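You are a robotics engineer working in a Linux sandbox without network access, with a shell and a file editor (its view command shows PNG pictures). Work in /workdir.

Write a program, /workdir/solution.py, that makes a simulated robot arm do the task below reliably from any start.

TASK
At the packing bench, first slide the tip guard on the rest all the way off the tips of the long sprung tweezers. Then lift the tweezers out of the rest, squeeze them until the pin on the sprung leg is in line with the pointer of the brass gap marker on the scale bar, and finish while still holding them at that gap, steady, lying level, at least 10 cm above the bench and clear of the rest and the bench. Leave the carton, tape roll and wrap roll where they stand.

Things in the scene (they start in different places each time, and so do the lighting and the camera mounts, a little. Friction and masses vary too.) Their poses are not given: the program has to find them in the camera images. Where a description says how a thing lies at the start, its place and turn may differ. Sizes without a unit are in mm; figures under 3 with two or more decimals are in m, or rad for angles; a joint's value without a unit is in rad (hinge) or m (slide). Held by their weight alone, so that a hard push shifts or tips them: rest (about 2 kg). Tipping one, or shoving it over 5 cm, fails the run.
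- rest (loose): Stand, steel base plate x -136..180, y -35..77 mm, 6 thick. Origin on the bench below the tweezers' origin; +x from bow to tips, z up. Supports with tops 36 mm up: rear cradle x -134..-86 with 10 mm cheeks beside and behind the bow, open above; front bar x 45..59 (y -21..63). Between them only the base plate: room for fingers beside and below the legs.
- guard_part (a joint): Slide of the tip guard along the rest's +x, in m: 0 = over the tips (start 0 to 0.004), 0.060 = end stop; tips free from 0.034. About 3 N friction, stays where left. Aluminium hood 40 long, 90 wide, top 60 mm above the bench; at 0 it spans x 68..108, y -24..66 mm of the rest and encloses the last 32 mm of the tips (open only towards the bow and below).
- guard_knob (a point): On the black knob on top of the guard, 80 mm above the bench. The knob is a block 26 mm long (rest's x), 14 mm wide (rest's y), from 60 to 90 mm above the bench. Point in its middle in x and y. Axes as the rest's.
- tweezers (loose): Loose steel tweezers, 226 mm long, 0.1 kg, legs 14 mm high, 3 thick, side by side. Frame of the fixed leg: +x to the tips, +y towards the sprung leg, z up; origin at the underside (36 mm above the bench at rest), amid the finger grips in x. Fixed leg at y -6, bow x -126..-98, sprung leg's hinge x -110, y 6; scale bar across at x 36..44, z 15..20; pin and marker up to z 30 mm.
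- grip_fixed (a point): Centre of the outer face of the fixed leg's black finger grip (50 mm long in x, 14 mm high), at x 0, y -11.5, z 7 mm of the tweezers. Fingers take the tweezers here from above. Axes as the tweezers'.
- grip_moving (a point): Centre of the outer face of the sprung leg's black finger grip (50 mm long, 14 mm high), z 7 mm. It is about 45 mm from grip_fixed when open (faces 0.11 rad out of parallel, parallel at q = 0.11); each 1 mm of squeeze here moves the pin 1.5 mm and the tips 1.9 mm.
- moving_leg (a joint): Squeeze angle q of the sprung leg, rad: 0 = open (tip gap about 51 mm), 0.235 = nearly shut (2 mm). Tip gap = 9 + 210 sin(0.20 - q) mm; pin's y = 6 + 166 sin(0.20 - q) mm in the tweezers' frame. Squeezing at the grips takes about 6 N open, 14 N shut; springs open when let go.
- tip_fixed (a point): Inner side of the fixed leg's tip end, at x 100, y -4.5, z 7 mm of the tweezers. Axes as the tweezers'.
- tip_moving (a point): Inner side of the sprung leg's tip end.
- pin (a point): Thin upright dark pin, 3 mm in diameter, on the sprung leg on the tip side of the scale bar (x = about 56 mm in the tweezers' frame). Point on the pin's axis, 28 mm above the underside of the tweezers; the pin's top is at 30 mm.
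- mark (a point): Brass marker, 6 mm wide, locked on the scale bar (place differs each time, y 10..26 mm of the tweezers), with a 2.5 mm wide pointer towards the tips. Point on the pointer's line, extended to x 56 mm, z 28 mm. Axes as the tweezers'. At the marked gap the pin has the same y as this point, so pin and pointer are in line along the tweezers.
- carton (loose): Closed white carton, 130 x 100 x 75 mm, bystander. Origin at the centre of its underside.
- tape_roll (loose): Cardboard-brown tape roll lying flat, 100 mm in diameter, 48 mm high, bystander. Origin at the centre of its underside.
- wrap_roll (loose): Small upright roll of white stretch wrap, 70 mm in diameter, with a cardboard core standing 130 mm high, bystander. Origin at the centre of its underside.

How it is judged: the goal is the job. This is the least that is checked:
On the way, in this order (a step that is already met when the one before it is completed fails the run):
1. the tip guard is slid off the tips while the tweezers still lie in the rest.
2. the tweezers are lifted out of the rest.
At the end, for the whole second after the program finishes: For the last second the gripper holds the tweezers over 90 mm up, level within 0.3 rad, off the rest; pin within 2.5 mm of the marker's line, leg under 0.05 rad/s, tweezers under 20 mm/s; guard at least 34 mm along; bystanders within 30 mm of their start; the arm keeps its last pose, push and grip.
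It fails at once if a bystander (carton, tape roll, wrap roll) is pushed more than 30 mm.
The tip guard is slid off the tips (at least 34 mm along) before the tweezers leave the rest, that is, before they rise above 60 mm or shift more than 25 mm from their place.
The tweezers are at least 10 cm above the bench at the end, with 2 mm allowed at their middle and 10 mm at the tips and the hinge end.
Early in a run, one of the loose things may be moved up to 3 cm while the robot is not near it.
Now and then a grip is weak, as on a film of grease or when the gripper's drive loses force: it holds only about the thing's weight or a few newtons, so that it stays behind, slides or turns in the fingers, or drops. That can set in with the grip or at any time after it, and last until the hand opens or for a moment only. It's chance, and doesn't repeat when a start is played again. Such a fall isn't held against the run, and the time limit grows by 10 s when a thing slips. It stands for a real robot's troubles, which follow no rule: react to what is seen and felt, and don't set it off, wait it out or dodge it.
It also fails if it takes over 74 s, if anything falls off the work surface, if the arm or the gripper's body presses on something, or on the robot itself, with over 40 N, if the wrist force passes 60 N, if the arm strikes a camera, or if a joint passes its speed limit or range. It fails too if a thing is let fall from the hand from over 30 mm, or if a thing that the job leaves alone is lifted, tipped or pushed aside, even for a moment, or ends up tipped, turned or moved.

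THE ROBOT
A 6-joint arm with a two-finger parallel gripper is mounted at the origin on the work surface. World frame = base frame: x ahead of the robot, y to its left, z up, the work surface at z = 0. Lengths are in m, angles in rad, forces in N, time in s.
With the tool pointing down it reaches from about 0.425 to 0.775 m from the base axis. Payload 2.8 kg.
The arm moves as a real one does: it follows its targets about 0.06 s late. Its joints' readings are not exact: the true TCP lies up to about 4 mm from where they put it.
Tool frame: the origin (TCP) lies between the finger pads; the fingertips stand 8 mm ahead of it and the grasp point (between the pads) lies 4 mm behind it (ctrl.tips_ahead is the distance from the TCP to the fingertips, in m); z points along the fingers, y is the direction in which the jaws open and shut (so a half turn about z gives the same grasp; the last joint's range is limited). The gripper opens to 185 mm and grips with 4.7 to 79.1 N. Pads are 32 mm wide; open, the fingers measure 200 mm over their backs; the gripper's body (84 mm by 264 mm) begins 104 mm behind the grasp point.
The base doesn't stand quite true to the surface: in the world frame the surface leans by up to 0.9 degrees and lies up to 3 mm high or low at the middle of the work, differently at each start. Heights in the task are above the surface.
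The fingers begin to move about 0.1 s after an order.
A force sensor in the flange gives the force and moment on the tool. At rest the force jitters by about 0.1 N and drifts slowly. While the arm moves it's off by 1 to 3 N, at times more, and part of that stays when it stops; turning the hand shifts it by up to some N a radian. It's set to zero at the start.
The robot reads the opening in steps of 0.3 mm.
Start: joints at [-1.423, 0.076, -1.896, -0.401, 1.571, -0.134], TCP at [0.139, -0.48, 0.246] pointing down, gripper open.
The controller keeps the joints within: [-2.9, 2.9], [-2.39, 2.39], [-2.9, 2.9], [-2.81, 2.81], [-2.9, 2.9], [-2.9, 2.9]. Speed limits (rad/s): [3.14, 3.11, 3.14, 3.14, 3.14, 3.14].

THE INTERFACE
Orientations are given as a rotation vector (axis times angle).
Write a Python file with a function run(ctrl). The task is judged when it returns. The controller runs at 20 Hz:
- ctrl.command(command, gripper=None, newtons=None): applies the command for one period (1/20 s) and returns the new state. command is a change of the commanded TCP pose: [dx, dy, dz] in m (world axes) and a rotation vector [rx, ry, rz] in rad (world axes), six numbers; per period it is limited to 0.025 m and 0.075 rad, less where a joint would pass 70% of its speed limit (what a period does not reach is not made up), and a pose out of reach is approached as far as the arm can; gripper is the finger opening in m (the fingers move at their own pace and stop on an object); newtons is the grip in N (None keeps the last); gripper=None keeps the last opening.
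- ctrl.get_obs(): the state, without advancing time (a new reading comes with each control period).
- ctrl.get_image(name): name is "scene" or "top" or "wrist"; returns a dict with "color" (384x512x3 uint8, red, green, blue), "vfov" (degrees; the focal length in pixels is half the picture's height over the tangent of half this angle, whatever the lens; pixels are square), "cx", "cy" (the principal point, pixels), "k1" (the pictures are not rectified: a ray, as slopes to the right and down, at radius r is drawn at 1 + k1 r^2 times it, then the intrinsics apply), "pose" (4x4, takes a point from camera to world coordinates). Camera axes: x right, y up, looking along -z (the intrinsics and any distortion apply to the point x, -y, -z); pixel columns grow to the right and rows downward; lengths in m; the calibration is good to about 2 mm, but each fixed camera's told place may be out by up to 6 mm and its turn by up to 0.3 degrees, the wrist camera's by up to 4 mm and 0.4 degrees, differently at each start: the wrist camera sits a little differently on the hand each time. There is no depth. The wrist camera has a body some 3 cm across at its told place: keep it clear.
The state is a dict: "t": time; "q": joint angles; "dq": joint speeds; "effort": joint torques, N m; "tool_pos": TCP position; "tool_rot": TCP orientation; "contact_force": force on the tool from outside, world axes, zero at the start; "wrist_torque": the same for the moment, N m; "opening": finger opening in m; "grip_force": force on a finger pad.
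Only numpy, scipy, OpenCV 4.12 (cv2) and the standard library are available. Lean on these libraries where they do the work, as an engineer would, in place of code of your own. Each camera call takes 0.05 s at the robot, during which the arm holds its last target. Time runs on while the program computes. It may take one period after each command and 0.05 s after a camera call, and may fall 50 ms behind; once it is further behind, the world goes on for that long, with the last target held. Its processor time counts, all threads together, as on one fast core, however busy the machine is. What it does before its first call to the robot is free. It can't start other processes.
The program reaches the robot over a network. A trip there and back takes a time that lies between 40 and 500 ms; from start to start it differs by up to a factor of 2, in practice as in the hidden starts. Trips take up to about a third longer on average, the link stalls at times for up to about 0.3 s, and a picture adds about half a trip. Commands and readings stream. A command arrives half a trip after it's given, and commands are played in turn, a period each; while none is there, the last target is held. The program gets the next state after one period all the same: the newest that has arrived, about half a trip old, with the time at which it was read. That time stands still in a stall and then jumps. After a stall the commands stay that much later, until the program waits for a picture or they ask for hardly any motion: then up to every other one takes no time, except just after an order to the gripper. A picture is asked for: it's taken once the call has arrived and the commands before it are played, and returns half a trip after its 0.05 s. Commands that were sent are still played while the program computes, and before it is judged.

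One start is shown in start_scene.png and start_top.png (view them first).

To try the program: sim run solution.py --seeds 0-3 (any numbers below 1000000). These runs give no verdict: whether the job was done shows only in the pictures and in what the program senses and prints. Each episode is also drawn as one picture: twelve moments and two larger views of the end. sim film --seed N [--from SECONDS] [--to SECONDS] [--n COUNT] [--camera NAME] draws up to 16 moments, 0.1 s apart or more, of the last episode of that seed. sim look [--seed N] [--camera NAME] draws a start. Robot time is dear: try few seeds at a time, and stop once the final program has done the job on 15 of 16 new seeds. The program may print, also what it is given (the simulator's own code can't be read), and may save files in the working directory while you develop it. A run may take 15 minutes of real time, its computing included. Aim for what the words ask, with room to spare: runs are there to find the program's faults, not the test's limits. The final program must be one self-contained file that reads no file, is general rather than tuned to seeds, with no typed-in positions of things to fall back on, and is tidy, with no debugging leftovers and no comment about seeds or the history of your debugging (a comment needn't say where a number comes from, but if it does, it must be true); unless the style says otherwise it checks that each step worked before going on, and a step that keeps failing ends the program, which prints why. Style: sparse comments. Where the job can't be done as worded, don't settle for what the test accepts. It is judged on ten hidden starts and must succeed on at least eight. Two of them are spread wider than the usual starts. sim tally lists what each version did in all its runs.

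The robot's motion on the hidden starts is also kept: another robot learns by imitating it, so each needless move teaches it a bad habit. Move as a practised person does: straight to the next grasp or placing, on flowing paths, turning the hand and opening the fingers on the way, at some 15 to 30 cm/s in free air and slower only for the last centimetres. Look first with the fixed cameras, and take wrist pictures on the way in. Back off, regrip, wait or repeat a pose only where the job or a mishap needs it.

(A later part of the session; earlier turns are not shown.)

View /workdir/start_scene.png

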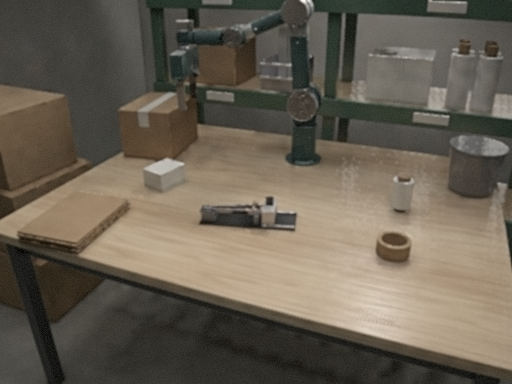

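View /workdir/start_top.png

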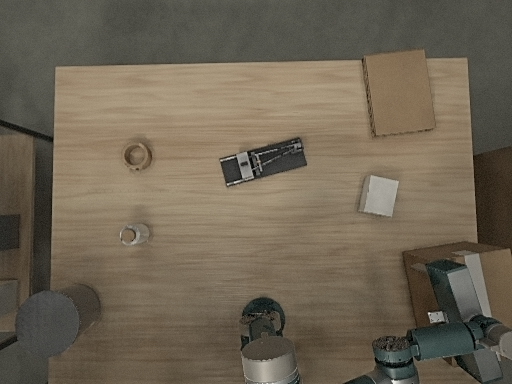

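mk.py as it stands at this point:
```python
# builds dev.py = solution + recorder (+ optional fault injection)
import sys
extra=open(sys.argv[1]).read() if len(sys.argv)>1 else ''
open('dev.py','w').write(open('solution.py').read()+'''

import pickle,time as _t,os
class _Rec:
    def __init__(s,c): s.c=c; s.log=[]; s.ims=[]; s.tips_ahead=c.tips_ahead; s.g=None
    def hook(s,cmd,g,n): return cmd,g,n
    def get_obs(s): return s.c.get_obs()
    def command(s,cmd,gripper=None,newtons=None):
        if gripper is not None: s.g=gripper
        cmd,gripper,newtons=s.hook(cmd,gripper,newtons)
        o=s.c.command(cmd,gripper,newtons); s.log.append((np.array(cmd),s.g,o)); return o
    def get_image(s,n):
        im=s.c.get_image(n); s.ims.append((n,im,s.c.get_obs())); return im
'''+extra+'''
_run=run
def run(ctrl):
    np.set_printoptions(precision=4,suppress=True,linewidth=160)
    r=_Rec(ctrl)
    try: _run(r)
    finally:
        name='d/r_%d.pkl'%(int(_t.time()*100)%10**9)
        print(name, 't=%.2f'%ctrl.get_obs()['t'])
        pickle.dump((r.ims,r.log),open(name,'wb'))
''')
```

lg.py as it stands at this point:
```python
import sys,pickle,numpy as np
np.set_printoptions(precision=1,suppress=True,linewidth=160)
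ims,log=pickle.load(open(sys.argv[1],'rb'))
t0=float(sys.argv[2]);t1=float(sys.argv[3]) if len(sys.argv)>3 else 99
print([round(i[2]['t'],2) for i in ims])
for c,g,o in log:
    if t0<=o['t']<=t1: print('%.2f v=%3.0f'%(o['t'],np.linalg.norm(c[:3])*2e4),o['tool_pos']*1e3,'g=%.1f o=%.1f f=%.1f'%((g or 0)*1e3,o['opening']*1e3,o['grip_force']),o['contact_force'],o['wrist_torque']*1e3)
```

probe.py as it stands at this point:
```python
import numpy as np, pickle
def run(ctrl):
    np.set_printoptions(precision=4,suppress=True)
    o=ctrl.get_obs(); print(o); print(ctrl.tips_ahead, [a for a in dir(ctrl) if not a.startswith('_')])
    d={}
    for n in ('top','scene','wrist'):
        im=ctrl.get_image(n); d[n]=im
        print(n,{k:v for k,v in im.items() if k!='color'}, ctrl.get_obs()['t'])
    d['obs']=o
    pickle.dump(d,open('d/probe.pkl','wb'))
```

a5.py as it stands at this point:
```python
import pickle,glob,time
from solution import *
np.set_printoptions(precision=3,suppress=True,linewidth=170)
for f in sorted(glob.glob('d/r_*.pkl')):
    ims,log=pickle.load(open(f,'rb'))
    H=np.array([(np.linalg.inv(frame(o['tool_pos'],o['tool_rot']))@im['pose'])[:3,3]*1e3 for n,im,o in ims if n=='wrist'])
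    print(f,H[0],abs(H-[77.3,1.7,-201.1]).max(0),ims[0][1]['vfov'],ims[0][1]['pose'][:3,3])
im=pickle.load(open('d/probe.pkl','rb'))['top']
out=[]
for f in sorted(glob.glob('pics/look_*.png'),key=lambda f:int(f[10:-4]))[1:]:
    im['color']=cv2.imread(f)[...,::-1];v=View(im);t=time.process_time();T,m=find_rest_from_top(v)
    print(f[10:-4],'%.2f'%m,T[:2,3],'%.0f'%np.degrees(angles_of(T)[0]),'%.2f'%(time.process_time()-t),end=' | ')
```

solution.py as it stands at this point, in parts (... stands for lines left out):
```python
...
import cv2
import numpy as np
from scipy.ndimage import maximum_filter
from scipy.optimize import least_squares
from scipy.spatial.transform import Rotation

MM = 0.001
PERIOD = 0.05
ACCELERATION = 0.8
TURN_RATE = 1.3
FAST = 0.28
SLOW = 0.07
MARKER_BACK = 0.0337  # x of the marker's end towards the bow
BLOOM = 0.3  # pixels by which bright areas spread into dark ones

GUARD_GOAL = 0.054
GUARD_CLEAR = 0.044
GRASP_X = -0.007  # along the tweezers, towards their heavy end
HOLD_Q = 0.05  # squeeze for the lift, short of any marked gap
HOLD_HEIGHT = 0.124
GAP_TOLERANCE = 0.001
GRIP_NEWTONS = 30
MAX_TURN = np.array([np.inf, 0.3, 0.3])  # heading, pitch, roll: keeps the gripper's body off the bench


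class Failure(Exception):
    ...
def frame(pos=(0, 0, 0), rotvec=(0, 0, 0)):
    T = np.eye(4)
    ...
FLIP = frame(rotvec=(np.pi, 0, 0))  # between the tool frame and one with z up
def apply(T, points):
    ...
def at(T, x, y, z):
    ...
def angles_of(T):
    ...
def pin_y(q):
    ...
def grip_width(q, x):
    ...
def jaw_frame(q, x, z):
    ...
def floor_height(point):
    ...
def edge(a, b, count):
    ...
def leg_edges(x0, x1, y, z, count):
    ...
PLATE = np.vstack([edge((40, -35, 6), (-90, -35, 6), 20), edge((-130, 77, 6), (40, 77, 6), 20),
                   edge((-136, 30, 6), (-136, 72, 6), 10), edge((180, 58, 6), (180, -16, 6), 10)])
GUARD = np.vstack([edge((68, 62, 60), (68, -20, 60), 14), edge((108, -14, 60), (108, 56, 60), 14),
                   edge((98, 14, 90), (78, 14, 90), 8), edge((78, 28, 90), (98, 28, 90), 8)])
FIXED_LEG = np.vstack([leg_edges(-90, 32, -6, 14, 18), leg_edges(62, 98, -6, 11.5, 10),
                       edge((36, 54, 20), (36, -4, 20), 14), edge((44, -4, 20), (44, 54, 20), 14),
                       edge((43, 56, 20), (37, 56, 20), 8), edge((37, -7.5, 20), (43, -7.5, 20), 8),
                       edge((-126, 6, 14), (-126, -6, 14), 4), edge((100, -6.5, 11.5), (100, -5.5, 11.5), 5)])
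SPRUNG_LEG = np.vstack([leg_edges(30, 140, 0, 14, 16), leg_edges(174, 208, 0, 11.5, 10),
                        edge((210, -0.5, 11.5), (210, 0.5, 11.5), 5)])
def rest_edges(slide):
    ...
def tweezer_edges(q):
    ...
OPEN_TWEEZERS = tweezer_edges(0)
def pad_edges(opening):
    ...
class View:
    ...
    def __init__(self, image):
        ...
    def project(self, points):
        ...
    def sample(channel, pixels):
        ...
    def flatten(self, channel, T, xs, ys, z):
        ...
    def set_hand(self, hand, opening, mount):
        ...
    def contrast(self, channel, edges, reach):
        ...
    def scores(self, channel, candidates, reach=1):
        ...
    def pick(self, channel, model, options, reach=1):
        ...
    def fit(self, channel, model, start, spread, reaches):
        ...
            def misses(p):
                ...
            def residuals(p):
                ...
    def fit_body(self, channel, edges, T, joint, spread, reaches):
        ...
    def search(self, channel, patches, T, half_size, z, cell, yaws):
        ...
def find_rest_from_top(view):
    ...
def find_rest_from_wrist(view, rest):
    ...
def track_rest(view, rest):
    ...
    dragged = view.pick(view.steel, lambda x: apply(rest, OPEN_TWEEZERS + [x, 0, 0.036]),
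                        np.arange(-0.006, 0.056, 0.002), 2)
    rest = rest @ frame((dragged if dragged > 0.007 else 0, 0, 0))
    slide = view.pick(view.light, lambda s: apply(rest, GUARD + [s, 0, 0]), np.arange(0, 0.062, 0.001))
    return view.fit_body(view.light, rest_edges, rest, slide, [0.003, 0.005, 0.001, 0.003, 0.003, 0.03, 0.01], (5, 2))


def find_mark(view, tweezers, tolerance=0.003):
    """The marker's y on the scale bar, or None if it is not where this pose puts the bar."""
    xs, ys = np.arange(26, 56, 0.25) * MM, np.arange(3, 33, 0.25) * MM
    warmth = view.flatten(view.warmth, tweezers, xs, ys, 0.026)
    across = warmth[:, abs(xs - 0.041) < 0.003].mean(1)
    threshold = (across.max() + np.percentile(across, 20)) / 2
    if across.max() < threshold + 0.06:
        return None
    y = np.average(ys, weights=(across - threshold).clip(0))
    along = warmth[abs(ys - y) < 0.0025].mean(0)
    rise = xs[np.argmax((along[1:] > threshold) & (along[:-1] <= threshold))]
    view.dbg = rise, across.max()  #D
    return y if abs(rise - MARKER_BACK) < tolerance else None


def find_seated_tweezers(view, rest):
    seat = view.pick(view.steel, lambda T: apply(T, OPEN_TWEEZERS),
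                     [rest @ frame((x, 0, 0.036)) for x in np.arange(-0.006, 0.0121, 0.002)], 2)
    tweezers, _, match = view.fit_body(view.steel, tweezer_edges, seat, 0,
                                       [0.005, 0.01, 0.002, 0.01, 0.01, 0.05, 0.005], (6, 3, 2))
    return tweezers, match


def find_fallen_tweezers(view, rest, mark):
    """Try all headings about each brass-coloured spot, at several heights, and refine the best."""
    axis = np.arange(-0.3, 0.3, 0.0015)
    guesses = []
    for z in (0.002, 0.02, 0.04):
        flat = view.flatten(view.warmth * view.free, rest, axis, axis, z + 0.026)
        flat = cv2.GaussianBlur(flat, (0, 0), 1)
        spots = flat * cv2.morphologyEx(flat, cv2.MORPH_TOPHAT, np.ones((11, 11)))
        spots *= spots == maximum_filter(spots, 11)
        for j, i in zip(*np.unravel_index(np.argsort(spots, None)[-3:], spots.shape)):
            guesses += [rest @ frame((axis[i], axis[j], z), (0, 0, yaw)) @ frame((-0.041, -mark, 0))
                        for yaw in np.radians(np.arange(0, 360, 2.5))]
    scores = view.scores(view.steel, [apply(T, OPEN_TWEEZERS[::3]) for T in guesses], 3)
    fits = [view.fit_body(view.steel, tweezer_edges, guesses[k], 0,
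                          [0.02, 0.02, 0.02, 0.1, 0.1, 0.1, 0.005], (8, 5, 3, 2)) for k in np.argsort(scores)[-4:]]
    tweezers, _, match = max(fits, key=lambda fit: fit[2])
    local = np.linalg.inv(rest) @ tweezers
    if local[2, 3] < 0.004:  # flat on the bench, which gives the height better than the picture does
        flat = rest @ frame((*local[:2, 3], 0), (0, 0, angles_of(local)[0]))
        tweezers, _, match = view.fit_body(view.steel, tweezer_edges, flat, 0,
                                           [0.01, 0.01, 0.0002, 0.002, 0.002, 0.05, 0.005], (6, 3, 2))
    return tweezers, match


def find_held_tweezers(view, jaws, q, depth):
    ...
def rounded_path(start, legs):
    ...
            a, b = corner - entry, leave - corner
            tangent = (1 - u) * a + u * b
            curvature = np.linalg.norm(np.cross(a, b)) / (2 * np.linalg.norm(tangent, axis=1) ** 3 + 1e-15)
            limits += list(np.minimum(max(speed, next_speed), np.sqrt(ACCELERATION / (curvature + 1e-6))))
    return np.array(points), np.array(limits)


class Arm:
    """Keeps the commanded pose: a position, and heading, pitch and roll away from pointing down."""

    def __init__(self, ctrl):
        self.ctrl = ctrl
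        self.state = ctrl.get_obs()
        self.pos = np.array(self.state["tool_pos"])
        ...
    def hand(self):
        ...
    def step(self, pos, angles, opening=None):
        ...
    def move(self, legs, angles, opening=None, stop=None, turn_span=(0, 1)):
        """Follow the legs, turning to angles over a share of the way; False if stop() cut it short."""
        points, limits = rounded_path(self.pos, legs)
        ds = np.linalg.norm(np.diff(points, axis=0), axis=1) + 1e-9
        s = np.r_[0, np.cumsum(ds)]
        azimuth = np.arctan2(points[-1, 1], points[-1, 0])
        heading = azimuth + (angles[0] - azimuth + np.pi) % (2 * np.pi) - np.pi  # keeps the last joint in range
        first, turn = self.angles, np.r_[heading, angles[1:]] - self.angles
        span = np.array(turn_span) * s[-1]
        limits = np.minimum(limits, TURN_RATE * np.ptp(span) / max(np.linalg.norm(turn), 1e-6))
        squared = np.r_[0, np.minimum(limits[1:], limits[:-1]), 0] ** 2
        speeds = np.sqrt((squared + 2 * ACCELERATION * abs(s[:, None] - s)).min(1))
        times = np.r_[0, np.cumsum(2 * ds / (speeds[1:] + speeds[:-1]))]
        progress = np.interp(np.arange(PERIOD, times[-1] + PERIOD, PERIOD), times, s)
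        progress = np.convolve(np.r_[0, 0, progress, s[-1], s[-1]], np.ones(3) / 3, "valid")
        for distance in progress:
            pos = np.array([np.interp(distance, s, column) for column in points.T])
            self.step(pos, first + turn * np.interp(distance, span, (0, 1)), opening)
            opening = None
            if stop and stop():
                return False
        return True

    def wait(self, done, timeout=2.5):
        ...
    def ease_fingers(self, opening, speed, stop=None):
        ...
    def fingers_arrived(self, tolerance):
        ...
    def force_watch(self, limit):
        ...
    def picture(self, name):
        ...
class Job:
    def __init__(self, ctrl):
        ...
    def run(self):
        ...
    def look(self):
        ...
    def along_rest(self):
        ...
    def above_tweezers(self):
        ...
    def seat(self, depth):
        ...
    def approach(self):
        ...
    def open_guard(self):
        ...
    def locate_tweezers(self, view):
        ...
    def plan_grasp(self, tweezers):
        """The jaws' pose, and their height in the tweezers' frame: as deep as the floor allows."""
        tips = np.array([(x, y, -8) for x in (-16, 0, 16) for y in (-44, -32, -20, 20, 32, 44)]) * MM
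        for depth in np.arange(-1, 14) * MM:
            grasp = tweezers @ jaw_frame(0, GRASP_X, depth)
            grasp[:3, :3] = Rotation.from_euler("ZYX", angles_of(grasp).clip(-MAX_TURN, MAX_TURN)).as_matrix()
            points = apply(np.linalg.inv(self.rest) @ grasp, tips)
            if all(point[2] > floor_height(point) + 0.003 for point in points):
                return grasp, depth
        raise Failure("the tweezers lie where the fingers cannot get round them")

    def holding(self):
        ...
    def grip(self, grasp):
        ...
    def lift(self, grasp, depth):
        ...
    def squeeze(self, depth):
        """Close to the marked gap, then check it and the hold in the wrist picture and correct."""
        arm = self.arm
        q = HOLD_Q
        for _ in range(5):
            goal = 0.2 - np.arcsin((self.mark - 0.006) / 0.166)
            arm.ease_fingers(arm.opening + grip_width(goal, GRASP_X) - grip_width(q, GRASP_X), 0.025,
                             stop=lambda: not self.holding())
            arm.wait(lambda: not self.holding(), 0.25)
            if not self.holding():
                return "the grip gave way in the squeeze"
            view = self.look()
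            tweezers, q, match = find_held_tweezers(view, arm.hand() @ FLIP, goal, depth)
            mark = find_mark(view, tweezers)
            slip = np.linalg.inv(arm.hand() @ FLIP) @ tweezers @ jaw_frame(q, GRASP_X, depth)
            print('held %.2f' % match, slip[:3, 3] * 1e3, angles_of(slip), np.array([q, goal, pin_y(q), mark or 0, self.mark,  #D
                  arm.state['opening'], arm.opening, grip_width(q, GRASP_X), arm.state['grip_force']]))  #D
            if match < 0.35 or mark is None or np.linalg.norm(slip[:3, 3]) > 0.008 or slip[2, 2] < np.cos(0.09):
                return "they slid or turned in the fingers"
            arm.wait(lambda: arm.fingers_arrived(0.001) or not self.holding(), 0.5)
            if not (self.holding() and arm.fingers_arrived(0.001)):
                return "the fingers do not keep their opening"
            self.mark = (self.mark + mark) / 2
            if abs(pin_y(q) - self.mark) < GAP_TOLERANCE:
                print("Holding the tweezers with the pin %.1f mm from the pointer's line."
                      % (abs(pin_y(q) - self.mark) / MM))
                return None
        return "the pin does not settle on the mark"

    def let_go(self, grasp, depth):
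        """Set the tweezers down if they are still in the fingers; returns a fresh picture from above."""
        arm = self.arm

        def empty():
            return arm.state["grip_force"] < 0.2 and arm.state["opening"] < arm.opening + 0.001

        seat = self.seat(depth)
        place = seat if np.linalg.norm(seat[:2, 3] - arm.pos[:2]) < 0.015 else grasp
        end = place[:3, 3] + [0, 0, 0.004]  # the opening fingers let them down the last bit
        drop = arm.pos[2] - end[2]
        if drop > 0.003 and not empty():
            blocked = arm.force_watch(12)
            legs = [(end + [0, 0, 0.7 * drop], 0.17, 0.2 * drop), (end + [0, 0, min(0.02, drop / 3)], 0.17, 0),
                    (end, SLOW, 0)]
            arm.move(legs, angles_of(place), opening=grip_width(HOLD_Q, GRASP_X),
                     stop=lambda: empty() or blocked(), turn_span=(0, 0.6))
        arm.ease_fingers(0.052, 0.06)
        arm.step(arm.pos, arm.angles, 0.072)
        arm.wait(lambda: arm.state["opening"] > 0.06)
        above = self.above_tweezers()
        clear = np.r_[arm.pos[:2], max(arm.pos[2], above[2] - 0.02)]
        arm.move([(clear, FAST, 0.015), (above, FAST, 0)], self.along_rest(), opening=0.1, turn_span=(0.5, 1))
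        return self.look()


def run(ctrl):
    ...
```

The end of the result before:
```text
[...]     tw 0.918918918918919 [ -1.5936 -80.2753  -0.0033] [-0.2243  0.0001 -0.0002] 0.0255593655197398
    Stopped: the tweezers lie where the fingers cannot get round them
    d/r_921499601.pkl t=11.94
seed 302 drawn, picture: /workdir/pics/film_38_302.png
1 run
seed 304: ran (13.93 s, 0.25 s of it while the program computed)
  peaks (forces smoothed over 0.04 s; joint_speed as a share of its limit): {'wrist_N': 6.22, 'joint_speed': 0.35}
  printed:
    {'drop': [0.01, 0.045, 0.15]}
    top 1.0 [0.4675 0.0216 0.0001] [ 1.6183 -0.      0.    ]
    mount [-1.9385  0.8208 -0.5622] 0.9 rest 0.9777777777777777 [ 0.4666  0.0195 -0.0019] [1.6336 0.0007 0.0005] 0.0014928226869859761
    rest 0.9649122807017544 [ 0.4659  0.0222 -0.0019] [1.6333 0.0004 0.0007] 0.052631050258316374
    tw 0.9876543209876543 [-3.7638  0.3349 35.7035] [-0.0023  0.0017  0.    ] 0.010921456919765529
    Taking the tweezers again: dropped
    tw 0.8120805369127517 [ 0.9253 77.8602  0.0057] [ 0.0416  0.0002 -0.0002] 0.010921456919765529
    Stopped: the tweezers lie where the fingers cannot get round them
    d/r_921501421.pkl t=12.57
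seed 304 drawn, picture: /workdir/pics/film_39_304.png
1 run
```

```bash
cd /workdir; python3 - <<'E'
s=open('solution.py').read()
def rep(a,b,n=1):
    global s
    assert s.count(a)==n,a
    s=s.replace(a,b)
def between(a,b,new):
    global s
    i=s.index(a);j=s.index(b,i);s=s[:i]+new+s[j:]
between("    if local[2, 3] < 0.004:","    return tweezers, match\n\n\ndef find_held",'''    floor = [floor_height(at(local, x, y, 0)) for x, y in ((-110, 0), (40, -6), (40, 36))]
    if local[2, 3] < 0.012 and max(floor) < 0.007:  # on the bench or the plate, whose heights are known
        flat = rest @ frame((*local[:2, 3], np.mean(floor)), (0, 0, angles_of(local)[0]))
        tilt = 0.002 + 10 * np.ptp(floor)
        tweezers, _, match = view.fit_body(view.steel, tweezer_edges, flat, 0,
                                           [0.01, 0.01, 0.0002, tilt, tilt / 4, 0.05, 0.005], (6, 3, 2))
''')
rep("(-44, -32, -20, 20, 32, 44)","(-40, -30, -20, 20, 30, 40)")
rep("np.arange(-1, 14) * MM","np.arange(-1, 18) * MM")
rep("floor_height(point) + 0.003","floor_height(point) + 0.0025")
rep("0.072","GRASP_OPENING",3)
rep("HOLD_Q = 0.05 ","GRASP_OPENING = 0.066\nHOLD_Q = 0.05 ")
rep('arm.state["opening"] > 0.06)','arm.fingers_arrived(0.008))')
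rep("tolerance=0.003)","tolerance=0.0035)")
rep("> 0.008 or slip[2, 2] < np.cos(0.09)","> 0.009 or slip[2, 2] < np.cos(0.11)")
open('solution.py','w').write(s)
E
echo '[{"drop":[0,-0.085,-0.3]},{"drop":[0.01,0.045,0.15]}]' > plan.json; python3 mk.py inj2.py; for s in 302 304; do sim run dev.py --seeds $s; done
```

```text
seed 302: ran (17.46 s, 0.27 s of it while the program computed)
  peaks (forces smoothed over 0.04 s; joint_speed as a share of its limit): {'wrist_N': 4.78, 'joint_speed': 0.36}
  printed:
    {'drop': [0, -0.085, -0.3]}
    top 0.9711538461538461 [ 0.6168 -0.1013  0.0001] [ 1.3634  0.     -0.    ]
    mount [ 4.8057  0.0345 -0.4884] 1.0 rest 0.9787234042553191 [ 0.6137 -0.0969  0.0002] [ 1.3758  0.0027 -0.0036] 0.0037085882382773237
    rest 0.9666666666666667 [ 0.6141 -0.0944  0.0001] [ 1.3754  0.0025 -0.0039] 0.05229225024733619
    tw 0.9506172839506173 [-3.5518  0.1553 35.0928] [-0.0068  0.0013 -0.0003] 0.02555641222417687
    Taking the tweezers again: dropped
    tw 0.8986486486486487 [ -0.9375 -80.5783   0.0003] [-0.2262 -0.     -0.0002] 0.02555641222417687
    held 0.68 [-1.6028 -0.5522 -2.5029] [-0.0093 -0.0313 -0.0006] [0.0791 0.0819 0.026  0.026  0.0256 0.0365 0.0362 0.0365 8.9901]
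    Holding the tweezers with the pin 0.2 mm from the pointer's line.
    d/r_921505458.pkl t=16.11
seed 302 drawn, picture: /workdir/pics/film_40_302.png
1 run
seed 304: ran (18.6 s, 0.27 s of it while the program computed)
  peaks (forces smoothed over 0.04 s; joint_speed as a share of its limit): {'wrist_N': 39.32, 'joint_speed': 0.7}
  printed:
    {'drop': [0.01, 0.045, 0.15]}
    top 1.0 [0.4675 0.0216 0.0001] [ 1.6183 -0.      0.    ]
    mount [-1.9385  0.8208 -0.5622] 0.9 rest 0.9777777777777777 [ 0.4666  0.0195 -0.0019] [1.6336 0.0007 0.0005] 0.0014928226869859761
    rest 0.9818181818181818 [ 0.466   0.0221 -0.002 ] [1.6332 0.0004 0.0006] 0.05270643738882053
    tw 0.9876543209876543 [-3.7381  0.3397 35.7803] [-0.0023  0.0017  0.0001] 0.010963101993794916
    Taking the tweezers again: dropped
    tw 0.8648648648648649 [ 0.2434 77.372   3.9943] [ 0.0048  0.0009 -0.1193] 0.010963101993794916
    held 0.84 [-1.2916  1.2609 -0.3914] [-0.0139 -0.0091 -0.0021] [ 0.172   0.1701  0.0106  0.0111  0.011   0.027   0.0268  0.0266 12.6174]
    Holding the tweezers with the pin 0.4 mm from the pointer's line.
    d/r_921507745.pkl t=17.23
seed 304 drawn, picture: /workdir/pics/film_41_304.png
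1 run
```

```bash
cd /workdir; python3 lg.py d/r_921507745.pkl 13.2 16.4 | cut -c1-90; python3 - <<'E'
import pickle,numpy as np
np.set_printoptions(precision=2,suppress=True,linewidth=200)
for f in ('d/r_921507745.pkl','d/r_921497955.pkl'):
    ims,log=pickle.load(open(f,'rb'))
    for c,g,o in log:
        if abs(o['dq']).max()>1.0: print(o['t'],o['dq'],o['q'],c[3:]*20)
E
```

```text
[0.19, 3.29, 6.31, 12.26, 17.23]
13.22 v=168 [399.2  11.6  94.7] g=66.0 o=66.0 f=0.0 [ 4.2  6.8 -0.4] [ 95.9 195.6 -38.9]
13.28 v=164 [390.   11.2  88.2] g=66.0 o=66.0 f=0.0 [ 3.7  6.1 -0.1] [ 91.  271.3 -49.2]
13.32 v=145 [383.2  10.9  81.8] g=66.0 o=66.0 f=0.0 [1.9 5.6 2.2] [ 95.6 258.5 -43.7]
13.38 v=111 [378.   10.5  73.1] g=66.0 o=66.0 f=0.0 [ 3.3  6.8 -0.1] [ 85.2 244.8 -37.5]
13.43 v= 85 [375.8  10.4  64.8] g=66.0 o=66.0 f=0.0 [5.  7.3 0. ] [ 92.8 202.6 -37.1]
13.48 v= 72 [374.8  10.4  55.8] g=66.0 o=66.0 f=0.0 [2.3 5.6 1.3] [ 90.6 187.4 -43.8]
13.53 v= 70 [374.4  10.5  48.3] g=66.0 o=66.0 f=0.0 [ 3.4  5.5 -0.9] [105.9 160.5 -34.4]
13.57 v= 70 [374.4  10.5  41.1] g=66.0 o=66.0 f=0.0 [ 4.4  5.  -0.9] [ 97.9 141.1 -43. ]
13.62 v= 70 [375.   10.4  36.4] g=66.0 o=66.0 f=0.0 [ 3.5  5.7 -0.3] [ 95.2 133.9 -48.3]
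13.68 v= 69 [376.1  10.2  33.4] g=66.0 o=66.0 f=0.0 [3.9 5.1 0.5] [ 94.6 121.  -36.6]
13.72 v= 58 [377.2  10.   31. ] g=66.0 o=66.0 f=0.0 [3.7 6.4 1.3] [ 87.5  97.2 -34.2]
13.78 v= 38 [377.9   9.9  28.2] g=66.0 o=66.0 f=0.0 [4.4 5.5 1.5] [ 98.4 101.3 -37.3]
13.82 v= 15 [378.1   9.9  24.9] g=66.0 o=66.0 f=0.0 [4.9 5.1 0.1] [ 88.4  96.7 -36.2]
13.88 v=  3 [377.9   9.9  21.4] g=66.0 o=66.0 f=0.0 [4.9 5.1 1.2] [ 81.5 109.3 -31.4]
13.93 v=  0 [377.1  10.   17.4] g=58.0 o=66.0 f=0.0 [6.  6.1 0.2] [ 94.1 122.3 -39.9]
13.98 v=  0 [376.4  10.2  15. ] g=50.0 o=66.0 f=0.8 [ 5.7  6.4 -0.2] [ 88.7  52.3 -47.3]
14.03 v=  0 [376.7  10.1  14.8] g=48.3 o=66.0 f=13.9 [-12.3   8.5  28.4] [ 887.7 4868.7  -
14.07 v=  0 [376.7  10.1  14.8] g=46.6 o=66.0 f=14.5 [-16.3   9.6  29.9] [1091.4 5898.6  -
14.13 v=  0 [376.5  10.1  14.7] g=44.9 o=65.4 f=18.0 [-27.9   9.2  35.7] [ 978.3 8914.2  -
14.18 v=  0 [376.6  10.1  14.7] g=43.2 o=61.4 f=3.1 [-2.   5.4  5.9] [-135.5 1748.5    0.2
14.22 v=  0 [376.7  10.1  14.8] g=41.5 o=54.6 f=0.0 [5.  6.5 0.2] [ 87.9 102.6 -43.6]
14.27 v=  0 [376.7  10.1  14.8] g=39.8 o=51.0 f=0.0 [4.7 6.4 0.3] [ 90.2 105.4 -46.8]
14.33 v=  0 [376.8  10.1  14.8] g=39.8 o=47.3 f=0.1 [5.4 6.8 0.1] [159.7  44.6 -40.5]
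14.38 v=  0 [376.9  10.1  14.9] g=39.8 o=45.7 f=5.4 [5.1 6.5 0.2] [136.2 131.5 -32.1]
14.43 v=  0 [377.   10.1  15. ] g=39.8 o=43.9 f=6.5 [5.2 6.7 0. ] [130.7 114.6 -45.4]
14.48 v=  0 [377.1  10.   15.1] g=39.8 o=41.8 f=7.4 [ 4.3  6.5 -0.4] [124.1 113.2 -42.8]
14.53 v=  7 [377.2  10.   15.2] g=39.8 o=40.5 f=7.7 [ 4.9  6.7 -0.3] [115.  130.2 -40.1]
14.58 v= 23 [377.2  10.   15.2] g=39.8 o=40.2 f=7.8 [ 4.6  6.6 -0.5] [120.4 146.2 -46.5]
14.62 v= 40 [377.2  10.   15.2] g=39.8 o=40.2 f=7.9 [ 4.7  6.4 -0.7] [112.7 152.4 -48.3]
14.68 v= 49 [377.2  10.   15.2] g=39.8 o=39.9 f=7.9 [ 4.7  6.7 -0.7] [119.8 141.8 -43.3]
14.72 v= 50 [377.3   9.8  15.4] g=39.8 o=39.9 f=7.9 [ 4.9  6.7 -0.3] [117.1 130.1 -44.6]
14.78 v= 53 [376.9   9.7  15.8] g=39.8 o=39.9 f=7.9 [ 4.3  6.9 -1.4] [121.3 151.  -38.4]
14.82 v= 67 [376.3   9.7  16.9] g=39.8 o=39.9 f=7.9 [ 4.   6.5 -2.1] [128.2 195.8 -41.8]
14.88 v= 94 [376.5   9.6  20. ] g=39.8 o=39.9 f=7.9 [ 4.6  6.2 -1.2] [120.  155.3 -45.3]
14.93 v=129 [376.9   9.5  22.6] g=39.8 o=39.9 f=7.9 [ 5.4  5.8 -1.4] [109.9 138.6 -36. ]
14.97 v=156 [377.1   9.4  25.6] g=39.8 o=39.9 f=7.9 [ 6.   6.5 -1. ] [119.  130.5 -46.2]
15.03 v=168 [376.6   9.5  29.1] g=39.8 o=39.9 f=7.9 [ 5.6  5.5 -1.9] [115.2 155.  -46.9]
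15.08 v=170 [375.7   9.6  32.9] g=39.8 o=39.9 f=7.9 [ 4.5  5.5 -2.9] [113.4 182.2 -36.9]
15.12 v=170 [375.1   9.7  37.5] g=39.8 o=39.9 f=7.9 [ 4.5  4.9 -2.6] [108.6 185.2 -31.5]
15.18 v=170 [375.    9.7  46.4] g=39.8 o=39.9 f=7.9 [ 4.7  6.  -3.3] [117.  166.4 -45.1]
15.22 v=170 [375.4   9.6  54. ] g=39.8 o=39.9 f=7.9 [ 4.3  6.1 -1.6] [116.5 158.  -45.7]
15.28 v=170 [376.3   9.5  65.3] g=39.8 o=39.9 f=7.9 [ 4.3  6.8 -1.2] [117.  138.3 -33. ]
15.33 v=170 [376.9   9.4  74.7] g=39.8 o=39.9 f=7.9 [ 5.8  7.2 -2. ] [113.3 131.5 -42.3]
15.38 v=162 [377.1   9.3  83.6] g=39.8 o=39.9 f=7.9 [ 6.   7.3 -1.2] [111.4 139.2 -31.9]
15.43 v=144 [377.2   9.3  90.9] g=39.8 o=39.9 f=7.9 [ 4.4  5.7 -1.9] [107.1 153.1 -47.8]
15.47 v=123 [377.3   9.3  99.5] g=39.8 o=39.9 f=7.9 [ 3.5  6.3 -0.9] [118.6 149.  -45.2]
15.53 v=113 [377.    9.4 107.6] g=39.8 o=39.9 f=7.9 [ 2.8  4.5 -0.2] [102.4 149.9 -31.4]
15.58 v=123 [376.6   9.4 116.4] g=39.8 o=39.9 f=7.9 [ 3.1  6.  -0.1] [140.4 236.9 -32.4]
15.63 v=145 [378.4   9.3 124.5] g=39.8 o=39.9 f=7.9 [3.5 5.4 0.9] [130.8 208.4 -37. ]
15.68 v=163 [381.5   9.1 130.8] g=39.8 o=39.9 f=7.9 [3.7 6.  2.1] [ 84.5 179.9 -50.8]
15.73 v=170 [387.    9.2 136.7] g=39.8 o=39.9 f=7.9 [3.6 5.2 1.6] [ 98.4 169.1 -40.6]
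15.78 v=170 [391.6   9.6 138.9] g=39.8 o=39.9 f=7.9 [2.2 4.9 0.3] [ 82.3 254.4 -46.8]
15.82 v=170 [398.6  10.3 140.4] g=39.8 o=39.9 f=7.9 [2.  6.2 0. ] [ 97.1 167.5 -38.1]
15.88 v=160 [407.6  11.3 140. ] g=39.8 o=39.9 f=7.9 [ 4.6  5.3 -1.5] [108.5 105.8 -42.2]
15.93 v=137 [414.3  12.1 139.3] g=39.8 o=39.9 f=7.9 [ 4.4  4.5 -1.9] [116.6  78.5 -41.7]
15.97 v= 99 [422.6  13.1 138.5] g=39.8 o=39.9 f=7.9 [ 5.1  6.3 -1.6] [121.7  39.2 -50.1]
16.03 v= 61 [432.3  14.1 138.2] g=39.8 o=39.9 f=7.9 [ 4.   7.  -2.5] [111.2  -8.1 -43.4]
16.08 v= 28 [440.4  15.  138.2] g=39.8 o=39.9 f=7.9 [ 5.4  6.8 -0.6] [119.4 -70.3 -53.9]
16.12 v= 10 [446.3  15.5 138.4] g=39.8 o=39.9 f=8.0 [ 6.7  6.5 -0.4] [ 134.7 -151.1  -48.9
16.17 v=  0 [451.1  16.  138.6] g=39.8 o=39.9 f=8.0 [ 6.9  5.5 -1.7] [ 124.3 -186.4  -46.1
16.23 v=  0 [455.2  16.3 138.7] g=38.7 o=39.9 f=8.0 [ 7.2  6.4 -1.1] [ 130.1 -202.8  -51.6
16.28 v=  0 [456.3  16.5 138.3] g=37.5 o=39.9 f=8.0 [ 5.1  5.7 -0.4] [ 103.3 -129.1  -53.4
16.33 v=  0 [455.9  16.7 137.7] g=36.3 o=39.9 f=7.9 [ 4.2  6.1 -1.3] [124.9   3.2 -50.2]
16.38 v=  0 [455.6  16.9 137.6] g=35.1 o=39.9 f=7.9 [ 4.7  5.5 -1.2] [118.3 -36.3 -47.4]
12.9833 [-0.06 -0.   -0.83 -1.09  0.03 -0.18] [-0.12  0.2  -2.37 -1.03  1.58 -1.77] [ 0.01 -0.32  0.16]
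13.025 [-0.09  0.02 -1.03 -1.39  0.04 -0.22] [-0.13  0.2  -2.41 -1.08  1.58 -1.78] [ 0.01 -0.3   0.15]
13.075 [-0.12  0.15 -1.22 -1.74  0.06 -0.28] [-0.13  0.2  -2.47 -1.16  1.58 -1.79] [ 0.01 -0.26  0.13]
13.125 [-0.15  0.35 -1.35 -2.02  0.07 -0.3 ] [-0.14  0.21 -2.53 -1.25  1.58 -1.8 ] [ 0.01 -0.22  0.11]
13.175 [-0.16  0.56 -1.33 -2.15  0.08 -0.3 ] [-0.14  0.24 -2.6  -1.36  1.59 -1.82] [ 0.   -0.05  0.02]
13.225 [-0.16  0.77 -1.21 -2.19  0.08 -0.28] [-0.15  0.27 -2.67 -1.47  1.59 -1.83] [0. 0. 0.]
13.275 [-0.14  0.99 -1.01 -2.2   0.07 -0.24] [-0.16  0.31 -2.72 -1.58  1.59 -1.85] [0. 0. 0.]
13.325 [-0.1   1.19 -0.77 -2.03  0.04 -0.14] [-0.17  0.37 -2.77 -1.68  1.6  -1.86] [0. 0. 0.]
13.3833 [-0.05  1.37 -0.5  -1.89  0.01 -0.05] [-0.17  0.44 -2.8  -1.8   1.6  -1.86] [0. 0. 0.]
13.4333 [-0.02  1.47 -0.32 -1.77  0.   -0.02] [-0.17  0.51 -2.82 -1.89  1.6  -1.86] [0. 0. 0.]
13.4833 [ 0.    1.39 -0.16 -1.46 -0.    0.  ] [-0.17  0.59 -2.84 -1.97  1.6  -1.87] [0. 0. 0.]
13.525 [ 0.    1.18 -0.06 -1.13 -0.    0.  ] [-0.17  0.64 -2.84 -2.02  1.6  -1.87] [0. 0. 0.]
15.0833 [-0.   -0.93  0.06  1.06  0.    0.  ] [-0.17  0.74 -2.84 -2.12  1.6  -1.86] [0. 0. 0.]
15.125 [-0.   -1.17  0.1   1.32  0.    0.  ] [-0.17  0.7  -2.83 -2.07  1.6  -1.87] [0. 0. 0.]
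15.1833 [ 0.   -1.41  0.16  1.54 -0.   -0.  ] [-0.17  0.62 -2.83 -1.98  1.6  -1.87] [0. 0. 0.]
15.225 [-0.   -1.47  0.2   1.61 -0.    0.  ] [-0.17  0.56 -2.82 -1.92  1.6  -1.87] [0. 0. 0.]
15.2833 [-0.   -1.45  0.25  1.64 -0.    0.  ] [-0.17  0.48 -2.81 -1.82  1.6  -1.87] [0. 0. 0.]
15.3333 [ 0.   -1.39  0.28  1.63 -0.   -0.  ] [-0.17  0.41 -2.79 -1.74  1.6  -1.86] [0. 0. 0.]
15.3833 [ 0.   -1.32  0.31  1.62 -0.    0.  ] [-0.17  0.34 -2.78 -1.66  1.6  -1.87] [-0.01  0.12 -0.01]
15.425 [ 0.   -1.26  0.33  1.59  0.   -0.  ] [-0.17  0.29 -2.76 -1.59  1.6  -1.87] [-0.01  0.18 -0.01]
15.475 [-0.   -1.2   0.35  1.54 -0.    0.  ] [-0.17  0.22 -2.75 -1.51  1.6  -1.87] [-0.01  0.15 -0.01]
15.525 [ 0.   -1.15  0.43  1.7   0.   -0.  ] [-0.17  0.17 -2.73 -1.43  1.6  -1.87] [-0.01  0.14 -0.01]
15.5833 [-0.   -1.04  0.56  1.73 -0.    0.04] [-0.17  0.1  -2.7  -1.33  1.6  -1.86] [-0.01  0.15 -0.01]
15.6333 [ 0.03 -0.77  0.62  1.43 -0.02  0.06] [-0.17  0.05 -2.67 -1.25  1.6  -1.86] [-0.01  0.18 -0.01]
15.675 [ 0.06 -0.48  0.62  1.13 -0.04  0.08] [-0.17  0.03 -2.64 -1.2   1.6  -1.86] [-0.01  0.2  -0.01]
6.9333 [-0.18  0.54  0.86  1.01  0.28 -0.37] [-0.3   0.56 -1.7  -0.61  1.61 -2.7 ] [0.52 0.62 0.19]
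6.9833 [-0.18  0.64  0.99  1.16  0.3  -0.41] [-0.31  0.59 -1.65 -0.56  1.62 -2.72] [0.08 0.1  0.03]
7.0333 [-0.16  0.68  1.01  1.18  0.28 -0.4 ] [-0.32  0.62 -1.6  -0.5   1.64 -2.74] [0. 0. 0.]
8.9833 [ 0.14 -0.63 -0.99 -1.32 -0.32  0.21] [-0.31  0.62 -1.61 -0.49  1.64 -2.75] [-0.41 -0.49 -0.  ]
9.0333 [ 0.17 -0.62 -1.12 -1.31 -0.33  0.2 ] [-0.31  0.59 -1.66 -0.55  1.63 -2.74] [-0.26 -0.31 -0.  ]
9.0833 [ 0.16 -0.52 -0.98 -1.18 -0.31  0.17] [-0.3   0.56 -1.71 -0.62  1.61 -2.73] [-0.14 -0.16 -0.  ]
```

```bash
cd /workdir; sed -i 's/floor_height(point) + 0.0025/floor_height(point) + 0.0038/; s/np.arange(-1, 18) \* MM/np.arange(-1, 19) * MM/' solution.py; time (for s in $(seq 1000 1149); do sim look --seed $s --camera top >/dev/null; done)
cat > a11.py <<'E'
import pickle,glob
from solution import *
im=pickle.load(open('d/probe.pkl','rb'))['top'];D=[]
for f in sorted(glob.glob('pics/look_*.png'),key=lambda f:int(f[10:-4]))[1:]:
    im['color']=cv2.imread(f)[...,::-1];T,m=find_rest_from_top(View(im))
    x,y=T[:2,3];a=np.degrees(angles_of(T)[0]);D.append((int(f[10:-4]),m,x,y,np.hypot(x,y),np.degrees(np.arctan2(y,x)),a,a-np.degrees(np.arctan2(y,x))))
D=np.array(D);np.set_printoptions(precision=2,suppress=True,linewidth=150)
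print('id match x y r az yaw rel');print(np.percentile(D,[0,2,10,25,50,75,90,98,100],axis=0));print(np.corrcoef(D[:,5],D[:,6]))
print(D[np.argsort(D[:,7])[-8:]]);print(D[np.argsort(D[:,1])[:3]])
E
python3 a11.py
```

```text
id match x y r az yaw rel
[[  2.     0.59   0.43  -0.24   0.44 -26.34  38.24  44.79]
 [  6.04   0.65   0.44  -0.21   0.46 -23.55  42.95  48.5 ]
 [ 22.2    0.73   0.47  -0.16   0.49 -17.18  58.34  59.42]
 [ 52.5    0.86   0.51  -0.1    0.52 -10.65  73.44  77.79]
 [103.     0.97   0.56  -0.03   0.57  -3.23  86.97  93.13]
 [153.5    1.     0.6    0.03   0.61   3.07 105.5  106.48]
 [183.8    1.     0.65   0.09   0.65   8.99 118.42 123.48]
 [199.96   1.     0.67   0.17   0.67  18.11 135.43 134.13]
 [204.     1.     0.69   0.2    0.69  19.84 144.83 147.  ]]
[[1.   0.31]
 [0.31 1.  ]]
[[147.     0.99   0.52   0.04   0.52   4.06 135.52 131.45]
 [ 10.     1.     0.62  -0.04   0.62  -3.95 128.02 131.97]
 [180.     1.     0.55  -0.1    0.56 -10.   122.35 132.36]
 [113.     0.99   0.51  -0.16   0.53 -17.98 116.23 134.21]
 [ 65.     0.75   0.65   0.02   0.65   2.03 138.56 136.54]
 [159.     1.     0.59  -0.15   0.61 -14.58 123.48 138.06]
 [ 90.     0.76   0.6   -0.15   0.62 -13.63 129.73 143.36]
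 [141.     0.96   0.49  -0.18   0.52 -19.88 127.12 147.  ]]
[[ 30.     0.59   0.67  -0.07   0.68  -5.6  105.2  110.81]
 [ 75.     0.63   0.65  -0.02   0.65  -1.42 118.79 120.21]
 [138.     0.64   0.66   0.05   0.67   4.66  79.32  74.66]]

real	4m28.247s
user	0m5.458s
sys	0m1.354s
```

```bash
cd /workdir; python3 - <<'E'
s=open('solution.py').read()
def rep(a,b,n=1):
    global s
    assert s.count(a)==n,a
    s=s.replace(a,b)
rep('''        azimuth = np.arctan2(points[-1, 1], points[-1, 0])
        heading = azimuth + (angles[0] - azimuth + np.pi) % (2 * np.pi) - np.pi  # keeps the last joint in range
        first, turn = self.angles, np.r_[heading, angles[1:]] - self.angles
''','''        first, turn = self.angles, np.r_[reachable_heading(points[-1], angles[0]), angles[1:]] - self.angles
''')
rep('''class Arm:''','''def reachable_heading(pos, heading):
    """The nearest heading that keeps the last joint in range."""
    base = np.arctan2(pos[1], pos[0]) - np.arcsin(ARM_OFFSET / np.hypot(*pos[:2]))
    return base + np.clip((heading - base + np.pi) % (2 * np.pi) - np.pi, -WRIST_RANGE, WRIST_RANGE)


class Arm:''')
rep("SLOW = 0.07\n","SLOW = 0.07\nARM_OFFSET = 0.07  # of the hand from the plane in which the first joint points\nWRIST_RANGE = 2.84\n")
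open('solution.py','w').write(s)
E
python3 mk.py; sim run dev.py --seeds 1086; echo "WRIST_RANGE=2.55" > inj3.py; python3 mk.py inj3.py; sim run dev.py --seeds 1086
python3 - <<'E'
import pickle,glob,numpy as np
for f in sorted(glob.glob('/workdir/d/r_*.pkl'))[-2:]:
    ims,log=pickle.load(open(f,'rb'));q=np.array([o['q'] for c,g,o in log]);print(q.min(0).round(2),q.max(0).round(2))
E
```

```text
seed 1086: ran (11.61 s)
  peaks (forces smoothed over 0.04 s; joint_speed as a share of its limit): {'wrist_N': 4.58, 'joint_speed': 0.31}
  printed:
    top 1.0 [ 0.495  -0.208   0.0001] [ 2.2214 -0.     -0.    ]
    mount [ 1.9166 -2.3583  5.5931] 1.0 rest 1.0 [ 0.4937 -0.198  -0.0092] [ 2.2383 -0.0018 -0.0077] 0.0016522046915154645
    rest 1.0 [ 0.4929 -0.1974 -0.0088] [ 2.2376 -0.0019 -0.0075] 0.0545414831103541
    tw 0.9567901234567902 [-0.8689  0.6872 36.31  ] [ 0.0001  0.0006 -0.0003] 0.011100919826174612
    held 0.60 [-0.6239  0.7998 -1.2953] [-0.0094 -0.0169  0.    ] [ 0.1687  0.1693  0.0112  0.0111  0.0111  0.0273  0.0269  0.027  12.8777]
    Holding the tweezers with the pin 0.1 mm from the pointer's line.
    d/r_921542313.pkl t=10.26
seed 1086 drawn, picture: /workdir/pics/film_42_1086.png
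1 run
seed 1086: ran (17.93 s, 0.17 s of it while the program computed)
  peaks (forces smoothed over 0.04 s; joint_speed as a share of its limit): {'wrist_N': 4.79, 'joint_speed': 0.3}
  printed:
    top 1.0 [ 0.495  -0.208   0.0001] [ 2.2214 -0.     -0.    ]
    mount [ 1.6257 -2.274   4.6465] 1.0 rest 0.96 [ 0.4939 -0.1982 -0.0078] [ 2.2388 -0.0015 -0.0032] 0.0014940044959270262
    rest 1.0 [ 0.4933 -0.1976 -0.0075] [ 2.2402 -0.0014 -0.0037] 0.05503516348013683
    tw 0.9573170731707317 [-0.7879  0.9177 36.7508] [-0.0026 -0.0008  0.0001] 0.010868457377082408
    held 0.48 [-0.7908  0.7888 -1.9417] [ 0.0092  0.0077 -0.0015] [ 0.1769  0.1707  0.0098  0.      0.0109  0.027   0.0268  0.0261 13.6699]
    Taking the tweezers again: they slid or turned in the fingers
    tw 0.9156626506024096 [ 7.3183 -1.6534 35.0548] [-0.2988 -0.0142 -0.0194] 0.010868457377082408
    held 0.72 [-0.8746  0.5092 -0.292 ] [-0.0196 -0.0092  0.0018] [ 0.1699  0.1707  0.011   0.0108  0.0109  0.027   0.0268  0.0268 13.7305]
    Holding the tweezers with the pin 0.2 mm from the pointer's line.
    d/r_921544079.pkl t=16.58
seed 1086 drawn, picture: /workdir/pics/film_43_1086.png
1 run
[-1.42  0.05 -2.48 -1.24  1.57 -2.83] [-0.45  0.63 -1.9  -0.4   1.58 -0.13]
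[-1.42  0.05 -2.48 -1.23  1.57 -2.6 ] [-0.45  0.63 -1.9  -0.4   1.6  -0.13]
```

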